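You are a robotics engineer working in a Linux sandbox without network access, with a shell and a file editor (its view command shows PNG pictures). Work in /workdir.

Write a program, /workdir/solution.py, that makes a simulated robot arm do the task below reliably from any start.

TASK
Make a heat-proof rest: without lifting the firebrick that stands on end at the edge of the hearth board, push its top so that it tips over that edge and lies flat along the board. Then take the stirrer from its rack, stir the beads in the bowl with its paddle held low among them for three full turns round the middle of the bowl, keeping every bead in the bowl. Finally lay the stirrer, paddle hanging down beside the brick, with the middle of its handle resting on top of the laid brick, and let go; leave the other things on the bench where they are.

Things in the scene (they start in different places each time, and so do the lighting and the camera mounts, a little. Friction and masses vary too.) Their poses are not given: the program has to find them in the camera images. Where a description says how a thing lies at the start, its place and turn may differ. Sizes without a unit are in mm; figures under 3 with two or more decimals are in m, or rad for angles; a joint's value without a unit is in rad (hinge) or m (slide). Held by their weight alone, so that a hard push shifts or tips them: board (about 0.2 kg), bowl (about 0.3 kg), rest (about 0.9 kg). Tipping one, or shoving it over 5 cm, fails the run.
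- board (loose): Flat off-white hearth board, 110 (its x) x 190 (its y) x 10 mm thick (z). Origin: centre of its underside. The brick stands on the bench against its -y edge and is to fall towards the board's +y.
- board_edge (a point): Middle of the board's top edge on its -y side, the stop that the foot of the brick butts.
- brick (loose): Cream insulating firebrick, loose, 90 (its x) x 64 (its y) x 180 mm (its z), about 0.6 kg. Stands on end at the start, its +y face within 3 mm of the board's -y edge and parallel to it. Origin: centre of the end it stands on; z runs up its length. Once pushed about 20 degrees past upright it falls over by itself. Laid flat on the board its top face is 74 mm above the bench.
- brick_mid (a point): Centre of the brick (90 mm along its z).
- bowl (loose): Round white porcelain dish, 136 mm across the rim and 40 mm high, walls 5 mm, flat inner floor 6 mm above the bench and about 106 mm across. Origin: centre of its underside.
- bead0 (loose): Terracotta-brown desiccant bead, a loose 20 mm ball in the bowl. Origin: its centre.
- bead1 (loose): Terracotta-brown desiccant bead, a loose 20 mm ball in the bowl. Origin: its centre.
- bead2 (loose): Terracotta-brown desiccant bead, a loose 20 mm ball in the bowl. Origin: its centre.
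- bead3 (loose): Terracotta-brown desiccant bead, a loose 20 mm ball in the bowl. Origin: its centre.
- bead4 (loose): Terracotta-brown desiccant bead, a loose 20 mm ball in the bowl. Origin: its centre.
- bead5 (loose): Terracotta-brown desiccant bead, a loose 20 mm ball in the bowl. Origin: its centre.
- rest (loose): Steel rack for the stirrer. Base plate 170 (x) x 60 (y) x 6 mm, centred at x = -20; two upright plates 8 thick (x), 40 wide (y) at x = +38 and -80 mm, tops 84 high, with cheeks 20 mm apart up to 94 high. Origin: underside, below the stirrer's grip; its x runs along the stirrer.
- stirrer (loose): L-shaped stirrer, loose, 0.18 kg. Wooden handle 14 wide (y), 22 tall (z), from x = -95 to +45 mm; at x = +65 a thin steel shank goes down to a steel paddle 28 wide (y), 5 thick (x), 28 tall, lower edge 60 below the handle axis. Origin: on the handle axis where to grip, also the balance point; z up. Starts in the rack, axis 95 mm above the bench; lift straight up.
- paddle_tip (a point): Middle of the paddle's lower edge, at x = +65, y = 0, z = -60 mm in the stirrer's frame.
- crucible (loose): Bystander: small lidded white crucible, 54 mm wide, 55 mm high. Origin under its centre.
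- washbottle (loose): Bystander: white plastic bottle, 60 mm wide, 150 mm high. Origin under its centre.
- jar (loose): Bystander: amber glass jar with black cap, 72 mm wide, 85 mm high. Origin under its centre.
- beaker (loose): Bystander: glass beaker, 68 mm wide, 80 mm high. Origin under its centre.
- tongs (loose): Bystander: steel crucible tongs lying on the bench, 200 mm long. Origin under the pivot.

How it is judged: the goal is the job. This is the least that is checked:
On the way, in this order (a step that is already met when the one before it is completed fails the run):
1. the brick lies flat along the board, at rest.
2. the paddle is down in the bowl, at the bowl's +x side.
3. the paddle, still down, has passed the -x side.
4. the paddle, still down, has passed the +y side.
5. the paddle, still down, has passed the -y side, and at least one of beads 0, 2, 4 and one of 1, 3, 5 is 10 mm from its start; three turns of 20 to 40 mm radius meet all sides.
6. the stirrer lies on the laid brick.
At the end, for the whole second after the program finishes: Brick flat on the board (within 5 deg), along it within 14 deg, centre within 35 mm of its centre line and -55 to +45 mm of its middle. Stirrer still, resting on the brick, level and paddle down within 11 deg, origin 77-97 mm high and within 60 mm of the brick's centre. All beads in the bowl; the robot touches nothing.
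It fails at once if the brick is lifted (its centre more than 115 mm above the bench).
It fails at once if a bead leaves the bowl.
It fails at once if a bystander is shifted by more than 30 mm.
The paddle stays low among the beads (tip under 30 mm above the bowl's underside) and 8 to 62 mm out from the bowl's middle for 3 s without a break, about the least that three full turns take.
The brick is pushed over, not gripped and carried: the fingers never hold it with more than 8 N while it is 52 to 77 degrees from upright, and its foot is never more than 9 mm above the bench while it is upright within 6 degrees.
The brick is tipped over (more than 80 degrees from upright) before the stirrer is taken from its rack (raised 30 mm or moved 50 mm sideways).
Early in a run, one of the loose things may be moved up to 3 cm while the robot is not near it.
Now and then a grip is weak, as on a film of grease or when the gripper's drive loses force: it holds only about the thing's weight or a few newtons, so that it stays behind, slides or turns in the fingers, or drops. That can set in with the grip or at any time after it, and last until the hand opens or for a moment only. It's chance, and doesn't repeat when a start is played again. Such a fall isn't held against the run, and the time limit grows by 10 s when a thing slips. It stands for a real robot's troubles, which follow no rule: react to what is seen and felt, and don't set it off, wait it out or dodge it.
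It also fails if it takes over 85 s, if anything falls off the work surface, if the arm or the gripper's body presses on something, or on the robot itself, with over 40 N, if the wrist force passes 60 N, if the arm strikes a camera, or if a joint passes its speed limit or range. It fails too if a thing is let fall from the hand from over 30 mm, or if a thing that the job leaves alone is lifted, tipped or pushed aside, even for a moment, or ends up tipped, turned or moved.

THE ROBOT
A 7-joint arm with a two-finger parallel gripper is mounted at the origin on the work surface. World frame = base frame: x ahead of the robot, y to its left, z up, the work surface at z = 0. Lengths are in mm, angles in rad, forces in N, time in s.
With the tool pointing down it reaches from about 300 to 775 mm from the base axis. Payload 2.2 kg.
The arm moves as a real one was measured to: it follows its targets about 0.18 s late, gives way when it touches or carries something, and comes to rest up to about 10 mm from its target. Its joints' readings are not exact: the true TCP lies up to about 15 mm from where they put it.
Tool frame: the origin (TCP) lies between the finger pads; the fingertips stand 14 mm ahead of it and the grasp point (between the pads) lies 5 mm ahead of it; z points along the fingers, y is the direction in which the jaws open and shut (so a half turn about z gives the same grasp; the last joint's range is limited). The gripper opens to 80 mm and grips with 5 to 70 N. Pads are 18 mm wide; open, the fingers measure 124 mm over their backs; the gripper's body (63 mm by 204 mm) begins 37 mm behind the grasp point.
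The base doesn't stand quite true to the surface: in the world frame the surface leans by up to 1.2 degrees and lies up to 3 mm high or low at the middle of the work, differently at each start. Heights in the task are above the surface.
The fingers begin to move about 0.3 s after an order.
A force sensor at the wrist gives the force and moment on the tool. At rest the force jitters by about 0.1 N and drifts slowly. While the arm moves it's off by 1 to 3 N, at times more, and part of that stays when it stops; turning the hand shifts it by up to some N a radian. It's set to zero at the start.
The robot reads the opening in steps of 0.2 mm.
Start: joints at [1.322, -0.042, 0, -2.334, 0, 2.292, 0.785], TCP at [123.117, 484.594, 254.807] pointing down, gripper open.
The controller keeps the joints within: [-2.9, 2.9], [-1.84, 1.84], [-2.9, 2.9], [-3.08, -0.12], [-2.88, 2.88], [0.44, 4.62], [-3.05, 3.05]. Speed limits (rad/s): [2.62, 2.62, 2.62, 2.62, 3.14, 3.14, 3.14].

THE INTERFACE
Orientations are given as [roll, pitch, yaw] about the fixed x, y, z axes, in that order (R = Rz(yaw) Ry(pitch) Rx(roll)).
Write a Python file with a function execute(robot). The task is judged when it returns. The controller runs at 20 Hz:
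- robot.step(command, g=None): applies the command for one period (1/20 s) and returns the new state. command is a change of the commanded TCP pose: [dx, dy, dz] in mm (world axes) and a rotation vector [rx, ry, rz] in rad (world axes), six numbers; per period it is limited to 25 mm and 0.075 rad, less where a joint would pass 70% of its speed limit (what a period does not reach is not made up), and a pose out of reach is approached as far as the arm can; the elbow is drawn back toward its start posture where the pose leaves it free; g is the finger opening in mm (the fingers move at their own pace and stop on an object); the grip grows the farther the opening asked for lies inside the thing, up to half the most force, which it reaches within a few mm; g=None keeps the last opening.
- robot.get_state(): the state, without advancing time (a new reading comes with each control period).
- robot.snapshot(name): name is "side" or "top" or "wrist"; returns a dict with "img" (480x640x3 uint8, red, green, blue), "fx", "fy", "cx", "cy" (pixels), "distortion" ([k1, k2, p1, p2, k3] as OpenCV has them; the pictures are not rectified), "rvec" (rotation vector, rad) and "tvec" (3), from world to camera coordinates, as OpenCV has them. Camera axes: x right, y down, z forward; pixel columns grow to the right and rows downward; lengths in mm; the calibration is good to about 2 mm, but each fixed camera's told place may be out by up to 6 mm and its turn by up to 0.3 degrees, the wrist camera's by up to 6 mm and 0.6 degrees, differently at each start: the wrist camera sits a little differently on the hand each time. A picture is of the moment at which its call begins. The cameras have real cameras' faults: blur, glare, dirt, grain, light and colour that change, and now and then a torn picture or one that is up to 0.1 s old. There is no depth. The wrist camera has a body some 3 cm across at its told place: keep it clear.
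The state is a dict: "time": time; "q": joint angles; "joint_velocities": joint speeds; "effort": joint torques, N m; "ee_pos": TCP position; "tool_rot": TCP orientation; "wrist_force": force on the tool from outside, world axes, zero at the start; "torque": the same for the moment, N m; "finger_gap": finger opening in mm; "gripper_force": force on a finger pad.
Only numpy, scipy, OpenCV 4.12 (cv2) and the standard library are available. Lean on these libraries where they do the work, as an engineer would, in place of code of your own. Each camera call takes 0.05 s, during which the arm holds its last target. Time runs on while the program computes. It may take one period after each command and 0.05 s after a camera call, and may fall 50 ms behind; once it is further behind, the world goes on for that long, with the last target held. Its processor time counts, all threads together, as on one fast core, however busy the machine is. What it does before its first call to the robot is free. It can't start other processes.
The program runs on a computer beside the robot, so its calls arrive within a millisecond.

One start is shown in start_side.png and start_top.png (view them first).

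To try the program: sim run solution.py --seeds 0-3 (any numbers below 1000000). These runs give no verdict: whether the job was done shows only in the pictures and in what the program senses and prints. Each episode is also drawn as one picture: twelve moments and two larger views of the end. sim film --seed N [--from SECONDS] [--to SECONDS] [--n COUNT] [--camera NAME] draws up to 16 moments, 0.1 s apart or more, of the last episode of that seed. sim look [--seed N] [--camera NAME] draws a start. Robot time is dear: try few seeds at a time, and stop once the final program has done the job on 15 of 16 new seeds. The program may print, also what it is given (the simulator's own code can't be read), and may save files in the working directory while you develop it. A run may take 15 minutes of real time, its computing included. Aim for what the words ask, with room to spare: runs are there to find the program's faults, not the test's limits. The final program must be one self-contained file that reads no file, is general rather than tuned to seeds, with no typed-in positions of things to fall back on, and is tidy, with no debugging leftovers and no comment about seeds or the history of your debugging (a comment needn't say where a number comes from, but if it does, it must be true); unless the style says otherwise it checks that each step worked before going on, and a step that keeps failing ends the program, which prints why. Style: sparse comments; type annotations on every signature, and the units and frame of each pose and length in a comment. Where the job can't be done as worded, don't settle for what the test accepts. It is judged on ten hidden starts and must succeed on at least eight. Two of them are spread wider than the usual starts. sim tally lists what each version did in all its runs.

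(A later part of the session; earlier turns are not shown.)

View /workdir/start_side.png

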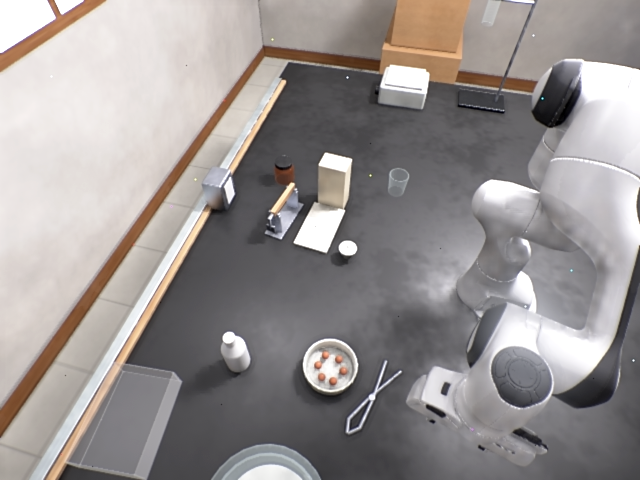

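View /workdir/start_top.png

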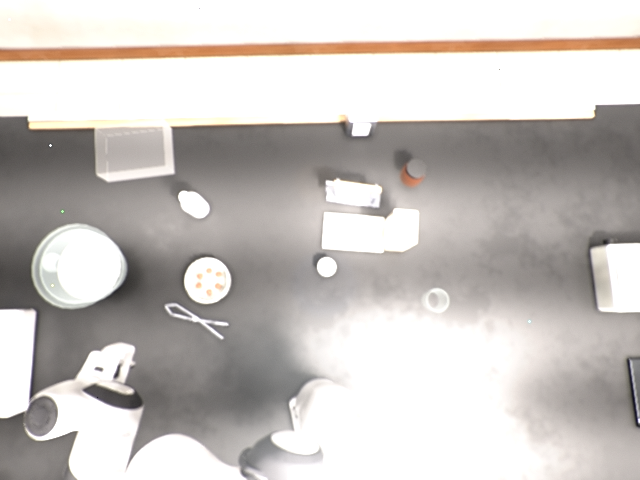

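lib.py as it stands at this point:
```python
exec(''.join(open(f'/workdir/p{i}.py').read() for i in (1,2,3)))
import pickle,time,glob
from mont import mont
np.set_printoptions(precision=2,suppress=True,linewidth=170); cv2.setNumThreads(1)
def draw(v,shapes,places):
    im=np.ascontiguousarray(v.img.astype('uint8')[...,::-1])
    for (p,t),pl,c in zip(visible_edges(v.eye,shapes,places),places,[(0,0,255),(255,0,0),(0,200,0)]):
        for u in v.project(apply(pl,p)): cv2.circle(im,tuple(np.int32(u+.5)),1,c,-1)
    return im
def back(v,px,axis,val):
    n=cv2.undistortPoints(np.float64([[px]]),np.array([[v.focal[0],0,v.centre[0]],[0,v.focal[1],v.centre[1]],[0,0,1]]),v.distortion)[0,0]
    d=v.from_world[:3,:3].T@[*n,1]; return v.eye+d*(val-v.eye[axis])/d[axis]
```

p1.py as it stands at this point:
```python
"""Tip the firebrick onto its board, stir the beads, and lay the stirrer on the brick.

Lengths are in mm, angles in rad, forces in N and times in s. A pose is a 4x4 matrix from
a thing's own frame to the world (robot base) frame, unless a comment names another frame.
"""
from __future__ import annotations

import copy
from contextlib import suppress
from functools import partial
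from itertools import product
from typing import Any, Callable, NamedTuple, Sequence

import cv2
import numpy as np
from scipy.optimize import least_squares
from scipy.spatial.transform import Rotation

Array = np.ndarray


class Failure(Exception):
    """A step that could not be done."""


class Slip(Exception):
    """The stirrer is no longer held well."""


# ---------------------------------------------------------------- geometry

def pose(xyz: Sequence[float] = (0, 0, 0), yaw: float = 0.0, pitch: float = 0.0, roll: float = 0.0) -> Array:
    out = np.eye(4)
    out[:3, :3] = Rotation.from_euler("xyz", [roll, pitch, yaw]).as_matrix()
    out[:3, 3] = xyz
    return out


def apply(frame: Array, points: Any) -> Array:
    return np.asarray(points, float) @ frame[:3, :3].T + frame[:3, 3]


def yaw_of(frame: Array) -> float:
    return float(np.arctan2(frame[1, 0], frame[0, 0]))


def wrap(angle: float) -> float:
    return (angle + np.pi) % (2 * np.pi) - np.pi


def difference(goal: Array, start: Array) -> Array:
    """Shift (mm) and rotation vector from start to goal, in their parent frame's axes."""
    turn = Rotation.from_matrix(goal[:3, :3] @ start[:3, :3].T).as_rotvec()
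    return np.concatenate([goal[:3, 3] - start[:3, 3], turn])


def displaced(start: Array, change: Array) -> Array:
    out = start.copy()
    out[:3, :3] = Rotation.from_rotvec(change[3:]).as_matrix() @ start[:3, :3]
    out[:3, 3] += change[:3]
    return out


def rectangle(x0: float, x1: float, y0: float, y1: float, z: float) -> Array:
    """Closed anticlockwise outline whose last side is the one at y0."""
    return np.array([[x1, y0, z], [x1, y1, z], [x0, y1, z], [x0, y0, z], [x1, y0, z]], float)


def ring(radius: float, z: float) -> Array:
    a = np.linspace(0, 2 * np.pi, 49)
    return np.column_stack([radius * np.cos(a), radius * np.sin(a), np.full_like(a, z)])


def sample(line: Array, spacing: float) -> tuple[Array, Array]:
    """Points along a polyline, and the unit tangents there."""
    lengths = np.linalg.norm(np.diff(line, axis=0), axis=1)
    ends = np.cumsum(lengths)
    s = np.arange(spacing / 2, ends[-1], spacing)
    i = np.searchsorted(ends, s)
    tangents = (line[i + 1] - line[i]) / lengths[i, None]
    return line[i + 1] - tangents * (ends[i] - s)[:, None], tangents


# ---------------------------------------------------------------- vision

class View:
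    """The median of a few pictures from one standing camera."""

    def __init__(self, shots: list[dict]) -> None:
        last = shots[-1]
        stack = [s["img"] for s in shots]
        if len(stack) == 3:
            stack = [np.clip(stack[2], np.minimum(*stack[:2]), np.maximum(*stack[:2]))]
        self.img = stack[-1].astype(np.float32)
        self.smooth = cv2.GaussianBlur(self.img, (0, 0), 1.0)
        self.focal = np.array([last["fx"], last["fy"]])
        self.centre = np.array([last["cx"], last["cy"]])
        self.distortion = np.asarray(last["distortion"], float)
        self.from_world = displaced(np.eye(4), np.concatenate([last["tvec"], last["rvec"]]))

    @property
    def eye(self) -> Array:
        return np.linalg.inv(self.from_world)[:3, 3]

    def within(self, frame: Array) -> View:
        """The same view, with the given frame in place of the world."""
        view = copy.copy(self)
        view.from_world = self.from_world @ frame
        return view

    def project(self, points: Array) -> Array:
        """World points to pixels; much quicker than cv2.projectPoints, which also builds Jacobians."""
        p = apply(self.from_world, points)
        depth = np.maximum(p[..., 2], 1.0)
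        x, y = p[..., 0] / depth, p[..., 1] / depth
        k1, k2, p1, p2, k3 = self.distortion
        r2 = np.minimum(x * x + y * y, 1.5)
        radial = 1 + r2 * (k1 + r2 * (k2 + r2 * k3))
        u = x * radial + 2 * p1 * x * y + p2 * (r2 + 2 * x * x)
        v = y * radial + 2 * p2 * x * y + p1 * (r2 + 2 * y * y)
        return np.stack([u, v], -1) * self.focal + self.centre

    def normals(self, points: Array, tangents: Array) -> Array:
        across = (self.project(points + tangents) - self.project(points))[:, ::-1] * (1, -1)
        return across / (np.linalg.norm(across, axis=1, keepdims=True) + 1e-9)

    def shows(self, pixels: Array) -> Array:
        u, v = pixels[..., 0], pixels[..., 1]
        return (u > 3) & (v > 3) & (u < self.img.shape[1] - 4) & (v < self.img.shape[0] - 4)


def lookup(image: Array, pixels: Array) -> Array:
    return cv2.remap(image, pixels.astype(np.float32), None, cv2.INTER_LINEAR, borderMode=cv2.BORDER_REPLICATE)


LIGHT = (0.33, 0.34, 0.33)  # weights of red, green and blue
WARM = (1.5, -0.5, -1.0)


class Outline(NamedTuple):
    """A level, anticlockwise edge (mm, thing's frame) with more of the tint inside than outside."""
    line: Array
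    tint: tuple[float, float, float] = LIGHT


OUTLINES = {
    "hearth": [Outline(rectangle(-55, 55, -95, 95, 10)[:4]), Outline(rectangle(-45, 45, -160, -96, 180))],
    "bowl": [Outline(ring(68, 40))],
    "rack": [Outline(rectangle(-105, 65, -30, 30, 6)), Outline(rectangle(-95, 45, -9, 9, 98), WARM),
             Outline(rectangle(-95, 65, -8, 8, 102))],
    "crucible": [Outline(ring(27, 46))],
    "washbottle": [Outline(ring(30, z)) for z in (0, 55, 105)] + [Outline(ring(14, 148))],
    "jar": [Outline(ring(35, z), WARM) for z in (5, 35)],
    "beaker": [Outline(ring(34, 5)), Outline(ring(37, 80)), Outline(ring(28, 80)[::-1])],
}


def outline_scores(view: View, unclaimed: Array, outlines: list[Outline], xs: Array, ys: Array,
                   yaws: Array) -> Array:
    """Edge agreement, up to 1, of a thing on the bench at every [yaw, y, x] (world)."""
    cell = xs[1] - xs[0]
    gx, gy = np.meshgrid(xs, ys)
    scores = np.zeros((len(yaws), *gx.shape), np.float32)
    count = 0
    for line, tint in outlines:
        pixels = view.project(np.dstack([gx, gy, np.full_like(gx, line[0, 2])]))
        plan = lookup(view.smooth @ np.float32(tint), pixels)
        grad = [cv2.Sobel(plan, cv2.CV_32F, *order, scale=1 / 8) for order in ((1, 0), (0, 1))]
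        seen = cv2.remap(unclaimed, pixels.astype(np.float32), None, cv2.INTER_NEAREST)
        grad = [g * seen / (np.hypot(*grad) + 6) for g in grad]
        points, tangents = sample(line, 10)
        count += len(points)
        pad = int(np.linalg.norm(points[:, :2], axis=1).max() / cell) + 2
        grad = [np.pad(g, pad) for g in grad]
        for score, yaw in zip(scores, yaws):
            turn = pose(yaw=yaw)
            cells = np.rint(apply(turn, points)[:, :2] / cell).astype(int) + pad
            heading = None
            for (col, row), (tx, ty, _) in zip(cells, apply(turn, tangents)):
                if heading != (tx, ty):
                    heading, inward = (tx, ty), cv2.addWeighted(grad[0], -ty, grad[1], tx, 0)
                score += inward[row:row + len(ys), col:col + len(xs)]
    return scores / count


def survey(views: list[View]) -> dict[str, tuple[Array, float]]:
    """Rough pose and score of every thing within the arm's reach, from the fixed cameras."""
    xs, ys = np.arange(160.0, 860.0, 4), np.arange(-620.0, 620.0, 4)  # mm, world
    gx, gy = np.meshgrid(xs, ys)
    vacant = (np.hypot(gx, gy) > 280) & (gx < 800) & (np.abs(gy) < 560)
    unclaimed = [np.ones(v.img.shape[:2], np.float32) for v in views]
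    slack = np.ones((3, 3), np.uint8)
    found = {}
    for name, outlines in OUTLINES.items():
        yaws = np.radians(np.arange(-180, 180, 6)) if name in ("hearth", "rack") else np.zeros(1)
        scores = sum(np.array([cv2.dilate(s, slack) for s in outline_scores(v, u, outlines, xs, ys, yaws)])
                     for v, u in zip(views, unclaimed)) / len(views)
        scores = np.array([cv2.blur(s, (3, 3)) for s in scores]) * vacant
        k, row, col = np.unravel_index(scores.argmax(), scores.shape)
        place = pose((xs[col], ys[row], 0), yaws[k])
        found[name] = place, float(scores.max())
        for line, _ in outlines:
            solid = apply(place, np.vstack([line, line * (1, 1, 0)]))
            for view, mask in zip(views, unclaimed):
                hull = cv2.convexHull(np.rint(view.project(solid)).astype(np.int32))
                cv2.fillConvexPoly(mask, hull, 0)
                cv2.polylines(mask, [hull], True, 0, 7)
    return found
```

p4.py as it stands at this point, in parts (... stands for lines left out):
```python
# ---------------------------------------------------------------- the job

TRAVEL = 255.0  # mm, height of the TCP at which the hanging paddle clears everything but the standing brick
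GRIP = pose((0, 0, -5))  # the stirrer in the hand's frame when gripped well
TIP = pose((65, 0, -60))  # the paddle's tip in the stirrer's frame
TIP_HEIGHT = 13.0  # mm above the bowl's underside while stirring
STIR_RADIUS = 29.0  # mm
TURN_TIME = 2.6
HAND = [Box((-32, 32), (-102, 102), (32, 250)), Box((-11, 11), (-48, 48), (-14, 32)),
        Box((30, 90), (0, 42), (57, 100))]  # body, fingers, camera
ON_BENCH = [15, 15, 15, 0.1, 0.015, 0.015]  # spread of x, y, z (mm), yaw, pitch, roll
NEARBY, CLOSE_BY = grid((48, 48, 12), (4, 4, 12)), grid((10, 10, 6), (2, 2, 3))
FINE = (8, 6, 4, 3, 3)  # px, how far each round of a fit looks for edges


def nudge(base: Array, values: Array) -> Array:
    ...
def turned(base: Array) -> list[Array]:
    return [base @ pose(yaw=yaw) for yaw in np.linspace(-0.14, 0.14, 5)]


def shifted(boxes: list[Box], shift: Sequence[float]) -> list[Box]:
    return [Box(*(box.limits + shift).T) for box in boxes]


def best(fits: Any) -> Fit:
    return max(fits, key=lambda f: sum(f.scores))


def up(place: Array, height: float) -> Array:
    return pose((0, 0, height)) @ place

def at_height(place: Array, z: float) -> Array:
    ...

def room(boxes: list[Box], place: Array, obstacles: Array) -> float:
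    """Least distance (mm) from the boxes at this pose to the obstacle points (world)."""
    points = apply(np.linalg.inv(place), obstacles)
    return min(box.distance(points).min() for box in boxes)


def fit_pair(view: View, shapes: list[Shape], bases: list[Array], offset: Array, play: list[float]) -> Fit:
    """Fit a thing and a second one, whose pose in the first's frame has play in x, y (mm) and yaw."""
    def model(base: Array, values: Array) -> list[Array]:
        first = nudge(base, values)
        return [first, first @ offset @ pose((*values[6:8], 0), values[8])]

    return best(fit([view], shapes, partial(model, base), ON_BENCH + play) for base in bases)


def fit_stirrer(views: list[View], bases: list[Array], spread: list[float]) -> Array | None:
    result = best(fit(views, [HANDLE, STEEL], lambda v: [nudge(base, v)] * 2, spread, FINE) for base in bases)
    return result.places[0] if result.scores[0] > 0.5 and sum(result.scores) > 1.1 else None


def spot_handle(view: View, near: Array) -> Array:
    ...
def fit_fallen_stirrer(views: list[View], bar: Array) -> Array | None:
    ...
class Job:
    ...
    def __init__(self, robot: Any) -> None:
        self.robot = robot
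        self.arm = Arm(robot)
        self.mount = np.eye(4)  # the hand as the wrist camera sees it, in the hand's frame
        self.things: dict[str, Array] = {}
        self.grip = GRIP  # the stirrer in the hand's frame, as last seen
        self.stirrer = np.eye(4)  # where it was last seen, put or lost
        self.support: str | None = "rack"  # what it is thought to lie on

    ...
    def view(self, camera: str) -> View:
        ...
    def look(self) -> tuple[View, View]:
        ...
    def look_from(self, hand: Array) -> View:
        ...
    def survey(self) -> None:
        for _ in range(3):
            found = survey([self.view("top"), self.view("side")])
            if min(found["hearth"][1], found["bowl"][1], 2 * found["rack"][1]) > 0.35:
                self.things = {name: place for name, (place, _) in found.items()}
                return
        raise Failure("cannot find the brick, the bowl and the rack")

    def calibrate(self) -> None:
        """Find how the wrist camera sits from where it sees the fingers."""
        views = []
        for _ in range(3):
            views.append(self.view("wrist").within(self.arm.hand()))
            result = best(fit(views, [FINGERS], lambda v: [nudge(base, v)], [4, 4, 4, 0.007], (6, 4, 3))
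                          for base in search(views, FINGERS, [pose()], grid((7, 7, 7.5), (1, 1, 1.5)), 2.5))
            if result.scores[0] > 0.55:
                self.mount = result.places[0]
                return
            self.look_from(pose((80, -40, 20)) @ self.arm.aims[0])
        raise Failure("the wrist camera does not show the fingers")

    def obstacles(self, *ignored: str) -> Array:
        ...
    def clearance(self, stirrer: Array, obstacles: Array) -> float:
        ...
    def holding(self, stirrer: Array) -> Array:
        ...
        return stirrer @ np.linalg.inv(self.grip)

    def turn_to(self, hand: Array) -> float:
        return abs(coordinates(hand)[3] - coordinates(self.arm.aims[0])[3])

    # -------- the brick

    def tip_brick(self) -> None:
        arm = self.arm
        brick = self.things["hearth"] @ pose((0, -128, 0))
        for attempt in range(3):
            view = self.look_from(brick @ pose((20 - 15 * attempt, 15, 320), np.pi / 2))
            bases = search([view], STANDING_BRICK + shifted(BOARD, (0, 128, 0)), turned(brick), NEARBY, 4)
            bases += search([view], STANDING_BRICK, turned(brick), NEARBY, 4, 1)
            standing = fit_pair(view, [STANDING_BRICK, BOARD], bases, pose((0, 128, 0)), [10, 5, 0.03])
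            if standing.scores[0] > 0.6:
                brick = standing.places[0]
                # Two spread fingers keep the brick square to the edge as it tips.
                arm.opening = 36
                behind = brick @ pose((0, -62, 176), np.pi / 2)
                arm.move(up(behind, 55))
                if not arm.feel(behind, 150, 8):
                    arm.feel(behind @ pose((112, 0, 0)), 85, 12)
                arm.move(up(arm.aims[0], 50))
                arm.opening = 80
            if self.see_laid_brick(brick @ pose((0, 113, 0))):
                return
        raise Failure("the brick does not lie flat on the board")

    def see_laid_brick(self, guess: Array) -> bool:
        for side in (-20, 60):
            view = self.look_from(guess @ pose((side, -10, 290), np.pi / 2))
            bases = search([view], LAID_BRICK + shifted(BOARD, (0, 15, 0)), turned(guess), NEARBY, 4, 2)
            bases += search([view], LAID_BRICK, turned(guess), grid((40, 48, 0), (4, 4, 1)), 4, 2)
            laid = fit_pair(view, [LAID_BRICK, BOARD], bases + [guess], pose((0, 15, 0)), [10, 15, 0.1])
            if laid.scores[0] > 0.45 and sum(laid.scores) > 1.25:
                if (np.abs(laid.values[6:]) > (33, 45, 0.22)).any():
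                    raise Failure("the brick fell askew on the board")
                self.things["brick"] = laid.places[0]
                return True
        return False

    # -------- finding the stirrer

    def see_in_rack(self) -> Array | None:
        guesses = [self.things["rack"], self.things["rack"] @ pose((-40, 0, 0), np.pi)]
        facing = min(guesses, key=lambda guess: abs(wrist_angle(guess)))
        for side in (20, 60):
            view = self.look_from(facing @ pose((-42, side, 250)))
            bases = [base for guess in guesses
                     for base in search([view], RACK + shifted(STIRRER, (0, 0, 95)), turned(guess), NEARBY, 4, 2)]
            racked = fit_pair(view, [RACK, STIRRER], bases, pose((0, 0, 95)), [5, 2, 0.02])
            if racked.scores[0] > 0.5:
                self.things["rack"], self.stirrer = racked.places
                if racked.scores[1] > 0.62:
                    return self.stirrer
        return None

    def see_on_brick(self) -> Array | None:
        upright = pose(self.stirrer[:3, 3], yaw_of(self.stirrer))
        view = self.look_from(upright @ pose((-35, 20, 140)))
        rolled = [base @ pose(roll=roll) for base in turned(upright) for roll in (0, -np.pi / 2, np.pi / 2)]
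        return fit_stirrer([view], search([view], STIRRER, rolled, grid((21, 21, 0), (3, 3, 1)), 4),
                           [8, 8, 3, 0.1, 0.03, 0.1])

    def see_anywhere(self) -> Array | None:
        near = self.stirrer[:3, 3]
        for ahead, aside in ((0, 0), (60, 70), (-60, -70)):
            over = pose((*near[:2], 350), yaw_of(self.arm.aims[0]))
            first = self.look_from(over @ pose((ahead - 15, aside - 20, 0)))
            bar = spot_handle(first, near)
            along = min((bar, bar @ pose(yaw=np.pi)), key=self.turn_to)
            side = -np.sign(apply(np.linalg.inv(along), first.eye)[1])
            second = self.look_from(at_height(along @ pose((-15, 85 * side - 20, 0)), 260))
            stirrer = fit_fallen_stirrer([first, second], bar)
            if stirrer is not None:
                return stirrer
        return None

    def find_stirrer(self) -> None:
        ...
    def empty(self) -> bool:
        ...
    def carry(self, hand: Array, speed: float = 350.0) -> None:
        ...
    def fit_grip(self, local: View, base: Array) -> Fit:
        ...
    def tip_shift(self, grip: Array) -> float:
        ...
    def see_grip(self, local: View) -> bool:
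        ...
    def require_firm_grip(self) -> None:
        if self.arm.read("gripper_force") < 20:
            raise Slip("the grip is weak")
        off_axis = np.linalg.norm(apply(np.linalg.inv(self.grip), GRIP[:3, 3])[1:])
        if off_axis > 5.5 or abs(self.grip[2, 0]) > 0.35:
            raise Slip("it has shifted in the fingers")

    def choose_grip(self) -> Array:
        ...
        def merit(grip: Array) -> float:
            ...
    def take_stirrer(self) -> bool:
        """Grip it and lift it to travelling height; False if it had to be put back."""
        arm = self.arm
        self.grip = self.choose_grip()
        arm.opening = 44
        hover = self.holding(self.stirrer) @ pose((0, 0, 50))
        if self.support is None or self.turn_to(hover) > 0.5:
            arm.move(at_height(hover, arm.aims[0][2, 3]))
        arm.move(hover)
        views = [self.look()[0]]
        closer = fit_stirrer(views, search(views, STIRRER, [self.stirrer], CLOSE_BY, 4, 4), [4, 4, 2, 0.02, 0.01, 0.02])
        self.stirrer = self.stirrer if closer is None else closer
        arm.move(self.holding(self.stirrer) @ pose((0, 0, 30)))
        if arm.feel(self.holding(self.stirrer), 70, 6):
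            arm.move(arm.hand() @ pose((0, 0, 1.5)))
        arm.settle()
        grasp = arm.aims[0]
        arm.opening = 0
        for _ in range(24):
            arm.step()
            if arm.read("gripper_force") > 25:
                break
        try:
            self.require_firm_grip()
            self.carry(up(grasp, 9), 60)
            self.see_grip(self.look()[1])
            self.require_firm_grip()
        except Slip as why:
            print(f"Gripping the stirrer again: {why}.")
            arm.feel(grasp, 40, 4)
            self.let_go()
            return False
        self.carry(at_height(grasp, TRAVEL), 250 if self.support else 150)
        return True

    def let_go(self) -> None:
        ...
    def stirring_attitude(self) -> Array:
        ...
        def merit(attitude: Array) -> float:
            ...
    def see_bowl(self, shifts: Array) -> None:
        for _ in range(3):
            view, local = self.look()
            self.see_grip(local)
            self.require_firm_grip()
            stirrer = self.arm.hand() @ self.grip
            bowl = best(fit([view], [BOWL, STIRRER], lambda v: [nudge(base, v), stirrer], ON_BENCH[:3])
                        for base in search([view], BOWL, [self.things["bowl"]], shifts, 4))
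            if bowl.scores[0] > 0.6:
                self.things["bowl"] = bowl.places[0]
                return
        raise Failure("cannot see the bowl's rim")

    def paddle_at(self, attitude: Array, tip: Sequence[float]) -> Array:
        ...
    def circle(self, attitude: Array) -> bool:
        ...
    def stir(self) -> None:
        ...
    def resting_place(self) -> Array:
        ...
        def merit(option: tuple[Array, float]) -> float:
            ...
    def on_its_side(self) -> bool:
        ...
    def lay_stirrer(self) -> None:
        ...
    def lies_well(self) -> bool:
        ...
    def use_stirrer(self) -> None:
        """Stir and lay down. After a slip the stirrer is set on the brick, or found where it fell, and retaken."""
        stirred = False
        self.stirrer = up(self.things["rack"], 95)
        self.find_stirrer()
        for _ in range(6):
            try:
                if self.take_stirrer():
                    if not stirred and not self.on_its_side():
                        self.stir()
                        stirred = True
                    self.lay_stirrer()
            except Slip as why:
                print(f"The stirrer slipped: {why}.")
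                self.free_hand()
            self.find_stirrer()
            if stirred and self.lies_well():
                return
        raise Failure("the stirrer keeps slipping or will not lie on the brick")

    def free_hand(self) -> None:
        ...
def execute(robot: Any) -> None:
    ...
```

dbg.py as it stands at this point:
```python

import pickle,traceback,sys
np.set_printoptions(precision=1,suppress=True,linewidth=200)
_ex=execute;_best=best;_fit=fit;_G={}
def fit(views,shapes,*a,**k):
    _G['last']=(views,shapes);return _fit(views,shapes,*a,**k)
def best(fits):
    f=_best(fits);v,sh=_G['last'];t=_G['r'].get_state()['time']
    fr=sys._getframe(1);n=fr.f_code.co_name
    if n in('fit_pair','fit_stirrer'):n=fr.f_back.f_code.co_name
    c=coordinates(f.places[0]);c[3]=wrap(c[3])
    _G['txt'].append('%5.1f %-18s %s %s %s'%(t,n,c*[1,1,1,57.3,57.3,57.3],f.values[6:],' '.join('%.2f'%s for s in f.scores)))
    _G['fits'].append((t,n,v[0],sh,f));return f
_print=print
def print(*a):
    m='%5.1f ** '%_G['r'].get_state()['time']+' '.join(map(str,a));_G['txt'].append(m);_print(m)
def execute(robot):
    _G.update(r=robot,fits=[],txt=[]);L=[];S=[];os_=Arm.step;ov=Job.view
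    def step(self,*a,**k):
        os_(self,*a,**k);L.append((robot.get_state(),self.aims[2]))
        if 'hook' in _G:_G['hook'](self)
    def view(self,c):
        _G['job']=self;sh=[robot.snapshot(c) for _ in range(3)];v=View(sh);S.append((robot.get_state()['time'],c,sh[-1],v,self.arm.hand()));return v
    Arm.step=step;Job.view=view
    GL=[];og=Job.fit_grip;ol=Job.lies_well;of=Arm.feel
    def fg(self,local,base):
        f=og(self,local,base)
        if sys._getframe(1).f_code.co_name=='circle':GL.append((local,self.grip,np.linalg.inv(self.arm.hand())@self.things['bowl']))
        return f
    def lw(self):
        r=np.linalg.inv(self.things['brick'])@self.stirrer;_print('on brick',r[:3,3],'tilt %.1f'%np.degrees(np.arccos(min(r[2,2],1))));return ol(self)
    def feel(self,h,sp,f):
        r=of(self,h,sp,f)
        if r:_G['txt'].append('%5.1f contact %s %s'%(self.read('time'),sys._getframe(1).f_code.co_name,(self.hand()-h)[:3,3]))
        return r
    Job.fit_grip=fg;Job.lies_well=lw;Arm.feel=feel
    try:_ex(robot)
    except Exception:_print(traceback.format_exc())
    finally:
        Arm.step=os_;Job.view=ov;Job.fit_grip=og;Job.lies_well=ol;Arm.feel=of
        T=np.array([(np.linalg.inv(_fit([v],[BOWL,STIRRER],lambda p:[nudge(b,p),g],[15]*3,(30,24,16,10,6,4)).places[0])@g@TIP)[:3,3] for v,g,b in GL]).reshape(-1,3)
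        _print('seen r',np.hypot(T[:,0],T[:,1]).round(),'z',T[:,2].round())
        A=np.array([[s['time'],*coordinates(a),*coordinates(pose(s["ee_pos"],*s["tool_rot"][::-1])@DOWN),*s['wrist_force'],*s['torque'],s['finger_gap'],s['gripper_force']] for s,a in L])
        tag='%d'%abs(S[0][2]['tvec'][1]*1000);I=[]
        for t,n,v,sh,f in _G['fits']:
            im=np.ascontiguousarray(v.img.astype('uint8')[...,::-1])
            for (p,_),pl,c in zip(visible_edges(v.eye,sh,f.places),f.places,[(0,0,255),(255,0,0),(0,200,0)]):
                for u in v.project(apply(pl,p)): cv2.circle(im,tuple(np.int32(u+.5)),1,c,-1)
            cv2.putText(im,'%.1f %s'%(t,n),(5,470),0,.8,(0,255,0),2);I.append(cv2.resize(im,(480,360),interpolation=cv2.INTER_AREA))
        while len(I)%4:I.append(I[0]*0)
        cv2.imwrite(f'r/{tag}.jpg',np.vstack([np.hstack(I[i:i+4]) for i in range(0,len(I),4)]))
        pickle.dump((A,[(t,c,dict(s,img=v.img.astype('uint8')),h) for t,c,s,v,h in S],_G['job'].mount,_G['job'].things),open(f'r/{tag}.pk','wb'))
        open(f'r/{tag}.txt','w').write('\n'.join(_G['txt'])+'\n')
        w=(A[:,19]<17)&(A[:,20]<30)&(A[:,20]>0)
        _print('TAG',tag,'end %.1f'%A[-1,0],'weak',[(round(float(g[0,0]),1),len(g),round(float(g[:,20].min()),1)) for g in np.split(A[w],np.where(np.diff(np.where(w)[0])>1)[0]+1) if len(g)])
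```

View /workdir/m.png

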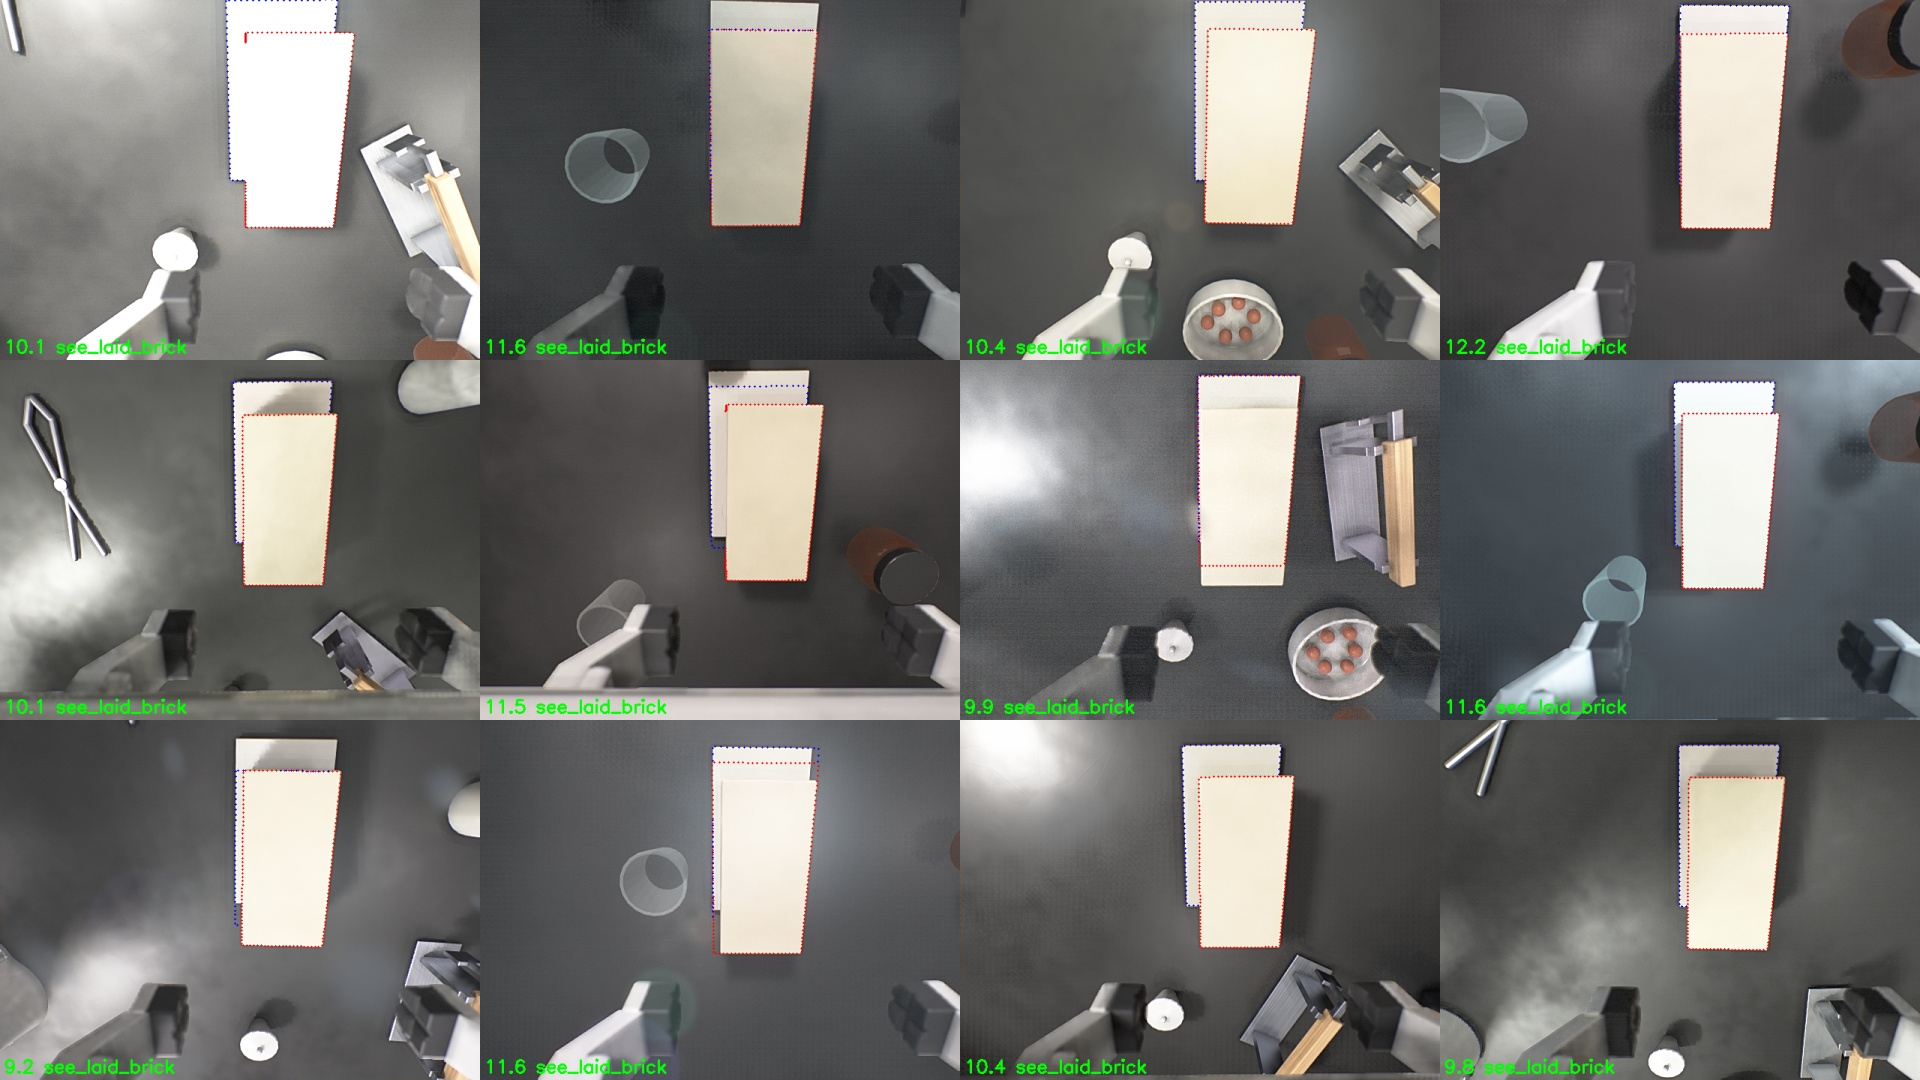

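```bash
cd /workdir; python3 - <<'E'
def sub(s,a,b):
    assert a in s,a
    return s.replace(a,b)
s=open('p1.py').read()
s=s[:s.index("def survey")]+'''def joint_scores(views: list[View], unclaimed: list[Array], name: str, xs: Array, ys: Array, yaws: Array) -> Array:
    """Outline scores averaged over cameras that may disagree by a cell or two."""
    slack = np.ones((3, 3), np.uint8)
    return np.mean([[cv2.blur(cv2.dilate(s, slack), (3, 3)) for s in outline_scores(v, u, OUTLINES[name], xs, ys, yaws)]
                    for v, u in zip(views, unclaimed)], axis=0)


def unclaimed_pixels(view: View, things: dict[str, Array]) -> Array:
    mask = np.ones(view.img.shape[:2], np.float32)
    for name, place in things.items():
        for line, _ in OUTLINES[name]:
            solid = apply(place, np.vstack([line, line * (1, 1, 0)]))
            hull = cv2.convexHull(np.rint(view.project(solid)).astype(np.int32))
            cv2.fillConvexPoly(mask, hull, 0)
            cv2.polylines(mask, [hull], True, 0, 7)
    return mask


def survey(views: list[View]) -> tuple[dict[str, Array], dict[str, float]]:
    """Rough poses and scores of the things within the arm's reach, from the fixed cameras."""
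    xs, ys = np.arange(160.0, 860.0, 4), np.arange(-620.0, 620.0, 4)  # mm, world
    gx, gy = np.meshgrid(xs, ys)
    in_reach = (np.hypot(gx, gy) > 280) & (gx < 800) & (np.abs(gy) < 580)
    things, confidence = {}, {}
    for name in OUTLINES:
        yaws = np.radians(np.arange(-180, 180, 6)) if name in ("hearth", "rack") else np.zeros(1)
        scores = joint_scores(views, [unclaimed_pixels(v, things) for v in views], name, xs, ys, yaws) * in_reach
        k, row, col = np.unravel_index(scores.argmax(), scores.shape)
        things[name], confidence[name] = pose((xs[col], ys[row], 0), yaws[k]), float(scores.max())
    return things, confidence


def follow_bystander(views: list[View], things: dict[str, Array], name: str) -> Array:
    """Its surveyed pose, or a nearby one if it now shows clearly better there."""
    xs, ys = (np.arange(-25, 26) * 4 + centre for centre in things[name][:2, 3])
    others = {other: place for other, place in things.items() if other != name}
    scores = joint_scores(views, [unclaimed_pixels(v, others) for v in views], name, xs, ys, np.zeros(1))[0]
    row, col = np.add(np.unravel_index(scores[16:35, 16:35].argmax(), (19, 19)), 16)
    return pose((xs[col], ys[row], 0)) if scores[row, col] > scores[25, 25] + 0.12 else things[name]
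'''
open('p1.py','w').write(s)

s=open('p4.py').read()
a=s.index("def fit_pair");b=s.index("def fit_stirrer")
s=s[:a]+'''def fit_pair(view: View, shapes: list[Shape], base: Array, offset: Array, spread: list[float]) -> Fit:
    """Fit a thing and a second one, whose pose in the first's frame may shift and turn on the bench."""
    def model(values: Array) -> list[Array]:
        first = nudge(base, values)
        return [first, first @ offset @ pose((*values[6:8], 0), values[8])]

    return fit([view], shapes, model, spread, FINE)


def fit_standing_brick(view: View, guess: Array) -> Fit:
    bases = search([view], STANDING_BRICK + shifted(BOARD, (0, 128, 0)), turned(guess), NEARBY, 4, 2)
    bases += search([view], STANDING_BRICK, turned(guess), NEARBY, 4, 2)
    return best(fit_pair(view, [STANDING_BRICK, BOARD], base, pose((aside, 128, 0)), ON_BENCH + [10, 5, 0.03])
                for base in bases for aside in (-6, 6))


def fit_laid_brick(view: View, guess: Array, board: Array) -> Fit:
    """Brick and board may look alike, so their height is held and fits far from the guess count less."""
    board = search([view], BOARD, [board], grid((8, 12, 0), (2, 2, 1)), 3, 1)[0]
    bases = [base for shifts in (grid((8, 8, 0), (2, 2, 1)), grid((40, 48, 0), (4, 4, 1)))
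             for base in search([view], LAID_BRICK, turned(guess), shifts, 3, 2)]
    return best((fit_pair(view, [LAID_BRICK, BOARD], base, np.linalg.inv(base) @ board,
                          [8, 8, 0.6, 0.1, 0.002, 0.002, 8, 8, 0.1]) for base in bases),
                lambda place: 0.01 * np.linalg.norm((place - guess)[:2, 3]))


'''+s[b:]
s=sub(s,'''def best(fits: Any) -> Fit:
    return max(fits, key=lambda f: sum(f.scores))''','''def best(fits: Iterable[Fit], cost: Callable[[Array], float] = lambda place: 0.0) -> Fit:
    return max(fits, key=lambda f: sum(f.scores) - cost(f.places[0]))''')
a=s.index("    def tip_brick");b=s.index("    def see_anywhere")
s=s[:a]+'''    def tip_brick(self) -> None:
        arm = self.arm
        brick = self.place("hearth") @ pose((0, -128, 0))
        for side in (20, -10, 50):
            standing = fit_standing_brick(self.look_from(brick @ pose((side, 15, 320), np.pi / 2)), brick)
            if standing.scores[0] < 0.6:
                continue
            brick, self.seen["hearth"] = standing.places
            # Two spread fingers keep the brick square to the edge as it tips.
            arm.opening = 36
            behind = brick @ pose((0, -62, 176), np.pi / 2)
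            arm.move(up(behind, 55))
            if not arm.feel(behind, 150, 8):
                arm.feel(behind @ pose((112, 0, 0)), 85, 12)
            arm.move(up(arm.aims[0], 50))
            arm.opening = 80
            if self.see_laid_brick(brick @ pose((0, 108, 0))):
                return
        raise Failure("cannot get the brick to lie flat on the board")

    def see_laid_brick(self, guess: Array) -> bool:
        for side in (-30, 70):
            view = self.look_from(guess @ pose((side, -5, 290), np.pi / 2))
            laid = fit_laid_brick(view, guess, self.seen["hearth"])
            if laid.scores[0] > 0.5 and sum(laid.scores) > 1.2:
                on_board = np.linalg.inv(laid.places[1]) @ laid.places[0]
                if (np.abs([*on_board[:2, 3], yaw_of(on_board)]) > (33, 50, 0.22)).any():
                    raise Failure("the brick fell askew on the board")
                self.seen["brick"] = laid.places[0]
                return True
        return False

    # -------- finding the stirrer

    def see_in_rack(self) -> Array | None:
        guesses = [self.place("rack"), self.place("rack") @ pose((-40, 0, 0), np.pi)]
        facing = min(guesses, key=lambda guess: abs(wrist_angle(guess)))
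        for side in (20, 60):
            view = self.look_from(facing @ pose((-42, side, 250)))
            racked = best(fit_pair(view, [RACK, STIRRER], base, pose((0, 0, 95)), ON_BENCH + [5, 2, 0.02])
                          for guess in guesses
                          for base in search([view], RACK + shifted(STIRRER, (0, 0, 95)), turned(guess), NEARBY, 4))
            if racked.scores[0] > 0.5:
                self.seen["rack"], self.stirrer = racked.places
                if racked.scores[1] > 0.62:
                    return self.stirrer
        return None

    def see_on_brick(self) -> Array | None:
        """On the brick's flat top it lies either upright or on its side."""
        put = np.linalg.inv(self.seen["brick"]) @ self.stirrer
        upright = self.seen["brick"] @ pose((*put[:2, 3], 85), yaw_of(put))
        view = self.look_from(upright @ pose((-35, 20, 140)))
        ways = [pose(), pose((0, 0, -4), roll=np.pi / 2), pose((0, 0, -4), roll=-np.pi / 2)]
        bases = search([view], STIRRER, [base @ way for base in turned(upright) for way in ways],
                       grid((21, 21, 0), (3, 1.5, 1)), 3)
        return fit_stirrer([view], bases, [8, 8, 3, 0.1, 0.02, 0.005])

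'''+s[b:]
s=sub(s,'        self.things: dict[str, Array] = {}\n','        self.surveyed: dict[str, Array] = {}  # poses by the fixed cameras\n        self.seen: dict[str, Array] = {}  # poses by the wrist camera\n')
a=s.index("            found = survey(");b=s.index("    def calibrate")
s=s[:a]+'''            self.surveyed, scores = survey([self.view("top"), self.view("side")])
            if min(scores["hearth"], scores["bowl"], 2 * scores["rack"]) > 0.33:
                return
        raise Failure("cannot find the brick, the bowl and the rack")

    def follow_bystanders(self) -> None:
        views = [self.view("top"), self.view("side")]
        for name in ("crucible", "washbottle", "jar", "beaker"):
            self.surveyed[name] = follow_bystander(views, self.surveyed, name)

    def place(self, name: str) -> Array:
        """A thing's pose as the arm finds it: the joints' readings are off against the fixed cameras."""
        if name in self.seen:
            return self.seen[name]
        offsets = [(self.seen[other] - place)[:3, 3] for other, place in self.surveyed.items() if other in self.seen]
        return pose(np.clip(np.median(offsets or [np.zeros(3)], axis=0), -18, 18)) @ self.surveyed[name]

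'''+s[b:]
s=sub(s,'self.things["bowl"] = bowl','self.seen["bowl"] = bowl')
import re
s=re.sub(r'self\.things\[([^\]]+)\]',r'self.place(\1)',s)
s=sub(s,'        surveyed = self.place("bowl")\n','')
s=sub(s,'''        if np.linalg.norm((self.place("bowl") - surveyed)[:2, 3]) > 15:
            attitude = self.stirring_attitude()
''','''        planned, attitude = attitude, self.stirring_attitude()
        if not np.allclose(planned, attitude):
''')
s=sub(s,'''95)
        self.find_stirrer()
''','''95)
        self.find_stirrer()
        self.follow_bystanders()
''')
s=sub(s,'"gripper_force") < 20','"gripper_force") < FIRM');s=sub(s,'"gripper_force") > 25','"gripper_force") > FIRM')
s=sub(s,"TURN_TIME = 2.6\n","TURN_TIME = 2.6\nFIRM = 31.0  # N on a pad; a sound grip gives 35\n")
open('p4.py','w').write(s)
s=open('dbg.py').read()
s=s.replace("self.things[","self.seen[").replace("_G['job'].things","(_G['job'].seen,_G['job'].surveyed)").replace("def best(fits):\n    f=_best(fits)","def best(fits,*a):\n    f=_best(fits,*a)")
s=s.replace("_print=print\n","""_print=print
_fb=follow_bystander
def follow_bystander(v,t,n):
    r=_fb(v,t,n)
    if r is not t[n]:_print('moved',n,(r-t[n])[:2,3])
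    return r
""")
open('dbg.py','w').write(s)
E
sed -i '/^from functools/d; s/Callable, NamedTuple/Callable, Iterable, NamedTuple/' p1.py; sed -i 's/(1,2,3)/(1,2,3,4)/' lib.py
cat >> lib.py <<'E'
def load(s):
    A,S,m,th=pickle.load(open(f'r/s{s}.pk','rb'))
    return [(t,View([sh]).within(h@m@np.linalg.inv(h)) if c=='wrist' else View([sh]),h) for t,c,sh,h in S]
E
cat > t4.py <<'E'
from lib import *
I=[]
for s in range(12):
    V=[v for t,v,h in load(s)];F,_=survey(V[:2]);st=fit_standing_brick(V[3],F['hearth']@pose((0,-128,0)))
    l=fit_laid_brick(V[4],st.places[0]@pose((0,108,0)),st.places[1])
    r=best(fit_pair(V[5], [RACK, STIRRER], base, pose((0, 0, 95)), ON_BENCH + [5, 2, 0.02]) for guess in (F['rack'],F['rack']@pose((-40,0,0),np.pi)) for base in search([V[5]], RACK + shifted(STIRRER, (0, 0, 95)), turned(guess), NEARBY, 4))
    print(s,st.places[0][:3,3],np.array(st.scores+l.scores+r.scores),(np.linalg.inv(st.places[0])@l.places[0])[:3,3],(np.linalg.inv(l.places[1])@l.places[0])[:2,3],r.places[0][:3,3]);I.append(cv2.resize(draw(V[4],[LAID_BRICK,BOARD],l.places),(480,360),interpolation=cv2.INTER_AREA))
mont(I,n=4)
E
python3 t4.py
```

View /workdir/m.png

```text
0 [524.48  -2.76   9.41] [1.   0.97 0.7  0.95 0.97 0.78] [  3.97 106.41   0.11] [  9.32 -34.94] [678.64  -1.84  11.45]
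1 [ 449.6  -436.29    6.47] [0.99 0.97 0.96 1.   0.92 0.95] [  1.54 112.7    0.58] [ -7.75 -32.67] [706.79  60.59   6.28]
2 [544.41 -25.86   4.8 ] [0.99 1.   0.89 0.98 0.94 0.84] [  2.81 110.47   0.03] [  3.1  -30.39] [729.53 -21.55   6.36]
3 [ 549.66 -448.26    3.6 ] [0.99 1.   0.92 1.   0.93 0.88] [  1.34 106.09   0.25] [ -7.89 -31.78] [725.82  41.47   8.36]
4 [569.26 205.28   8.02] [1.   1.   0.89 1.   0.91 0.92] [  0.83 105.57  -0.03] [  1.16 -35.19] [661.62  52.66   7.64]
5 [ 507.28 -338.54   -1.27] [1.   1.   0.96 0.97 0.93 0.9 ] [  6.42 109.59   0.34] [  9.19 -36.31] [726.99  30.53   8.4 ]
6 [511.29   1.8    6.55] [0.97 1.   0.83 0.95 0.89 0.91] [  0.89 107.81   0.45] [ -9.44 -34.65] [654.45 120.26   8.31]
7 [ 437.01 -439.29   -0.02] [1.   1.   0.85 0.97 0.98 0.81] [  4.95 105.17   0.09] [ -0.11 -35.05] [633.29  29.62   9.44]
8 [411.58 167.77   3.57] [0.97 1.   0.86 1.   0.91 0.91] [  2.75 109.52   0.17] [  0.31 -33.39] [634.14 124.36   5.55]
9 [ 415.72 -425.      7.15] [1.   1.   0.83 1.   0.95 0.91] [  3.38 100.89   0.15] [ -0.2  -35.76] [717.65  62.59   3.72]
10 [592.34  25.38   6.19] [1.   1.   0.99 1.   0.95 0.89] [  4.14 107.94   0.34] [  9.21 -33.69] [661.07 -89.58   7.22]
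11 [508.68  83.92  -0.58] [0.86 0.99 0.96 0.97 0.88 0.75] [  2.72 105.27   0.25] [  2.09 -33.3 ] [628.24 -98.63   7.37]
```

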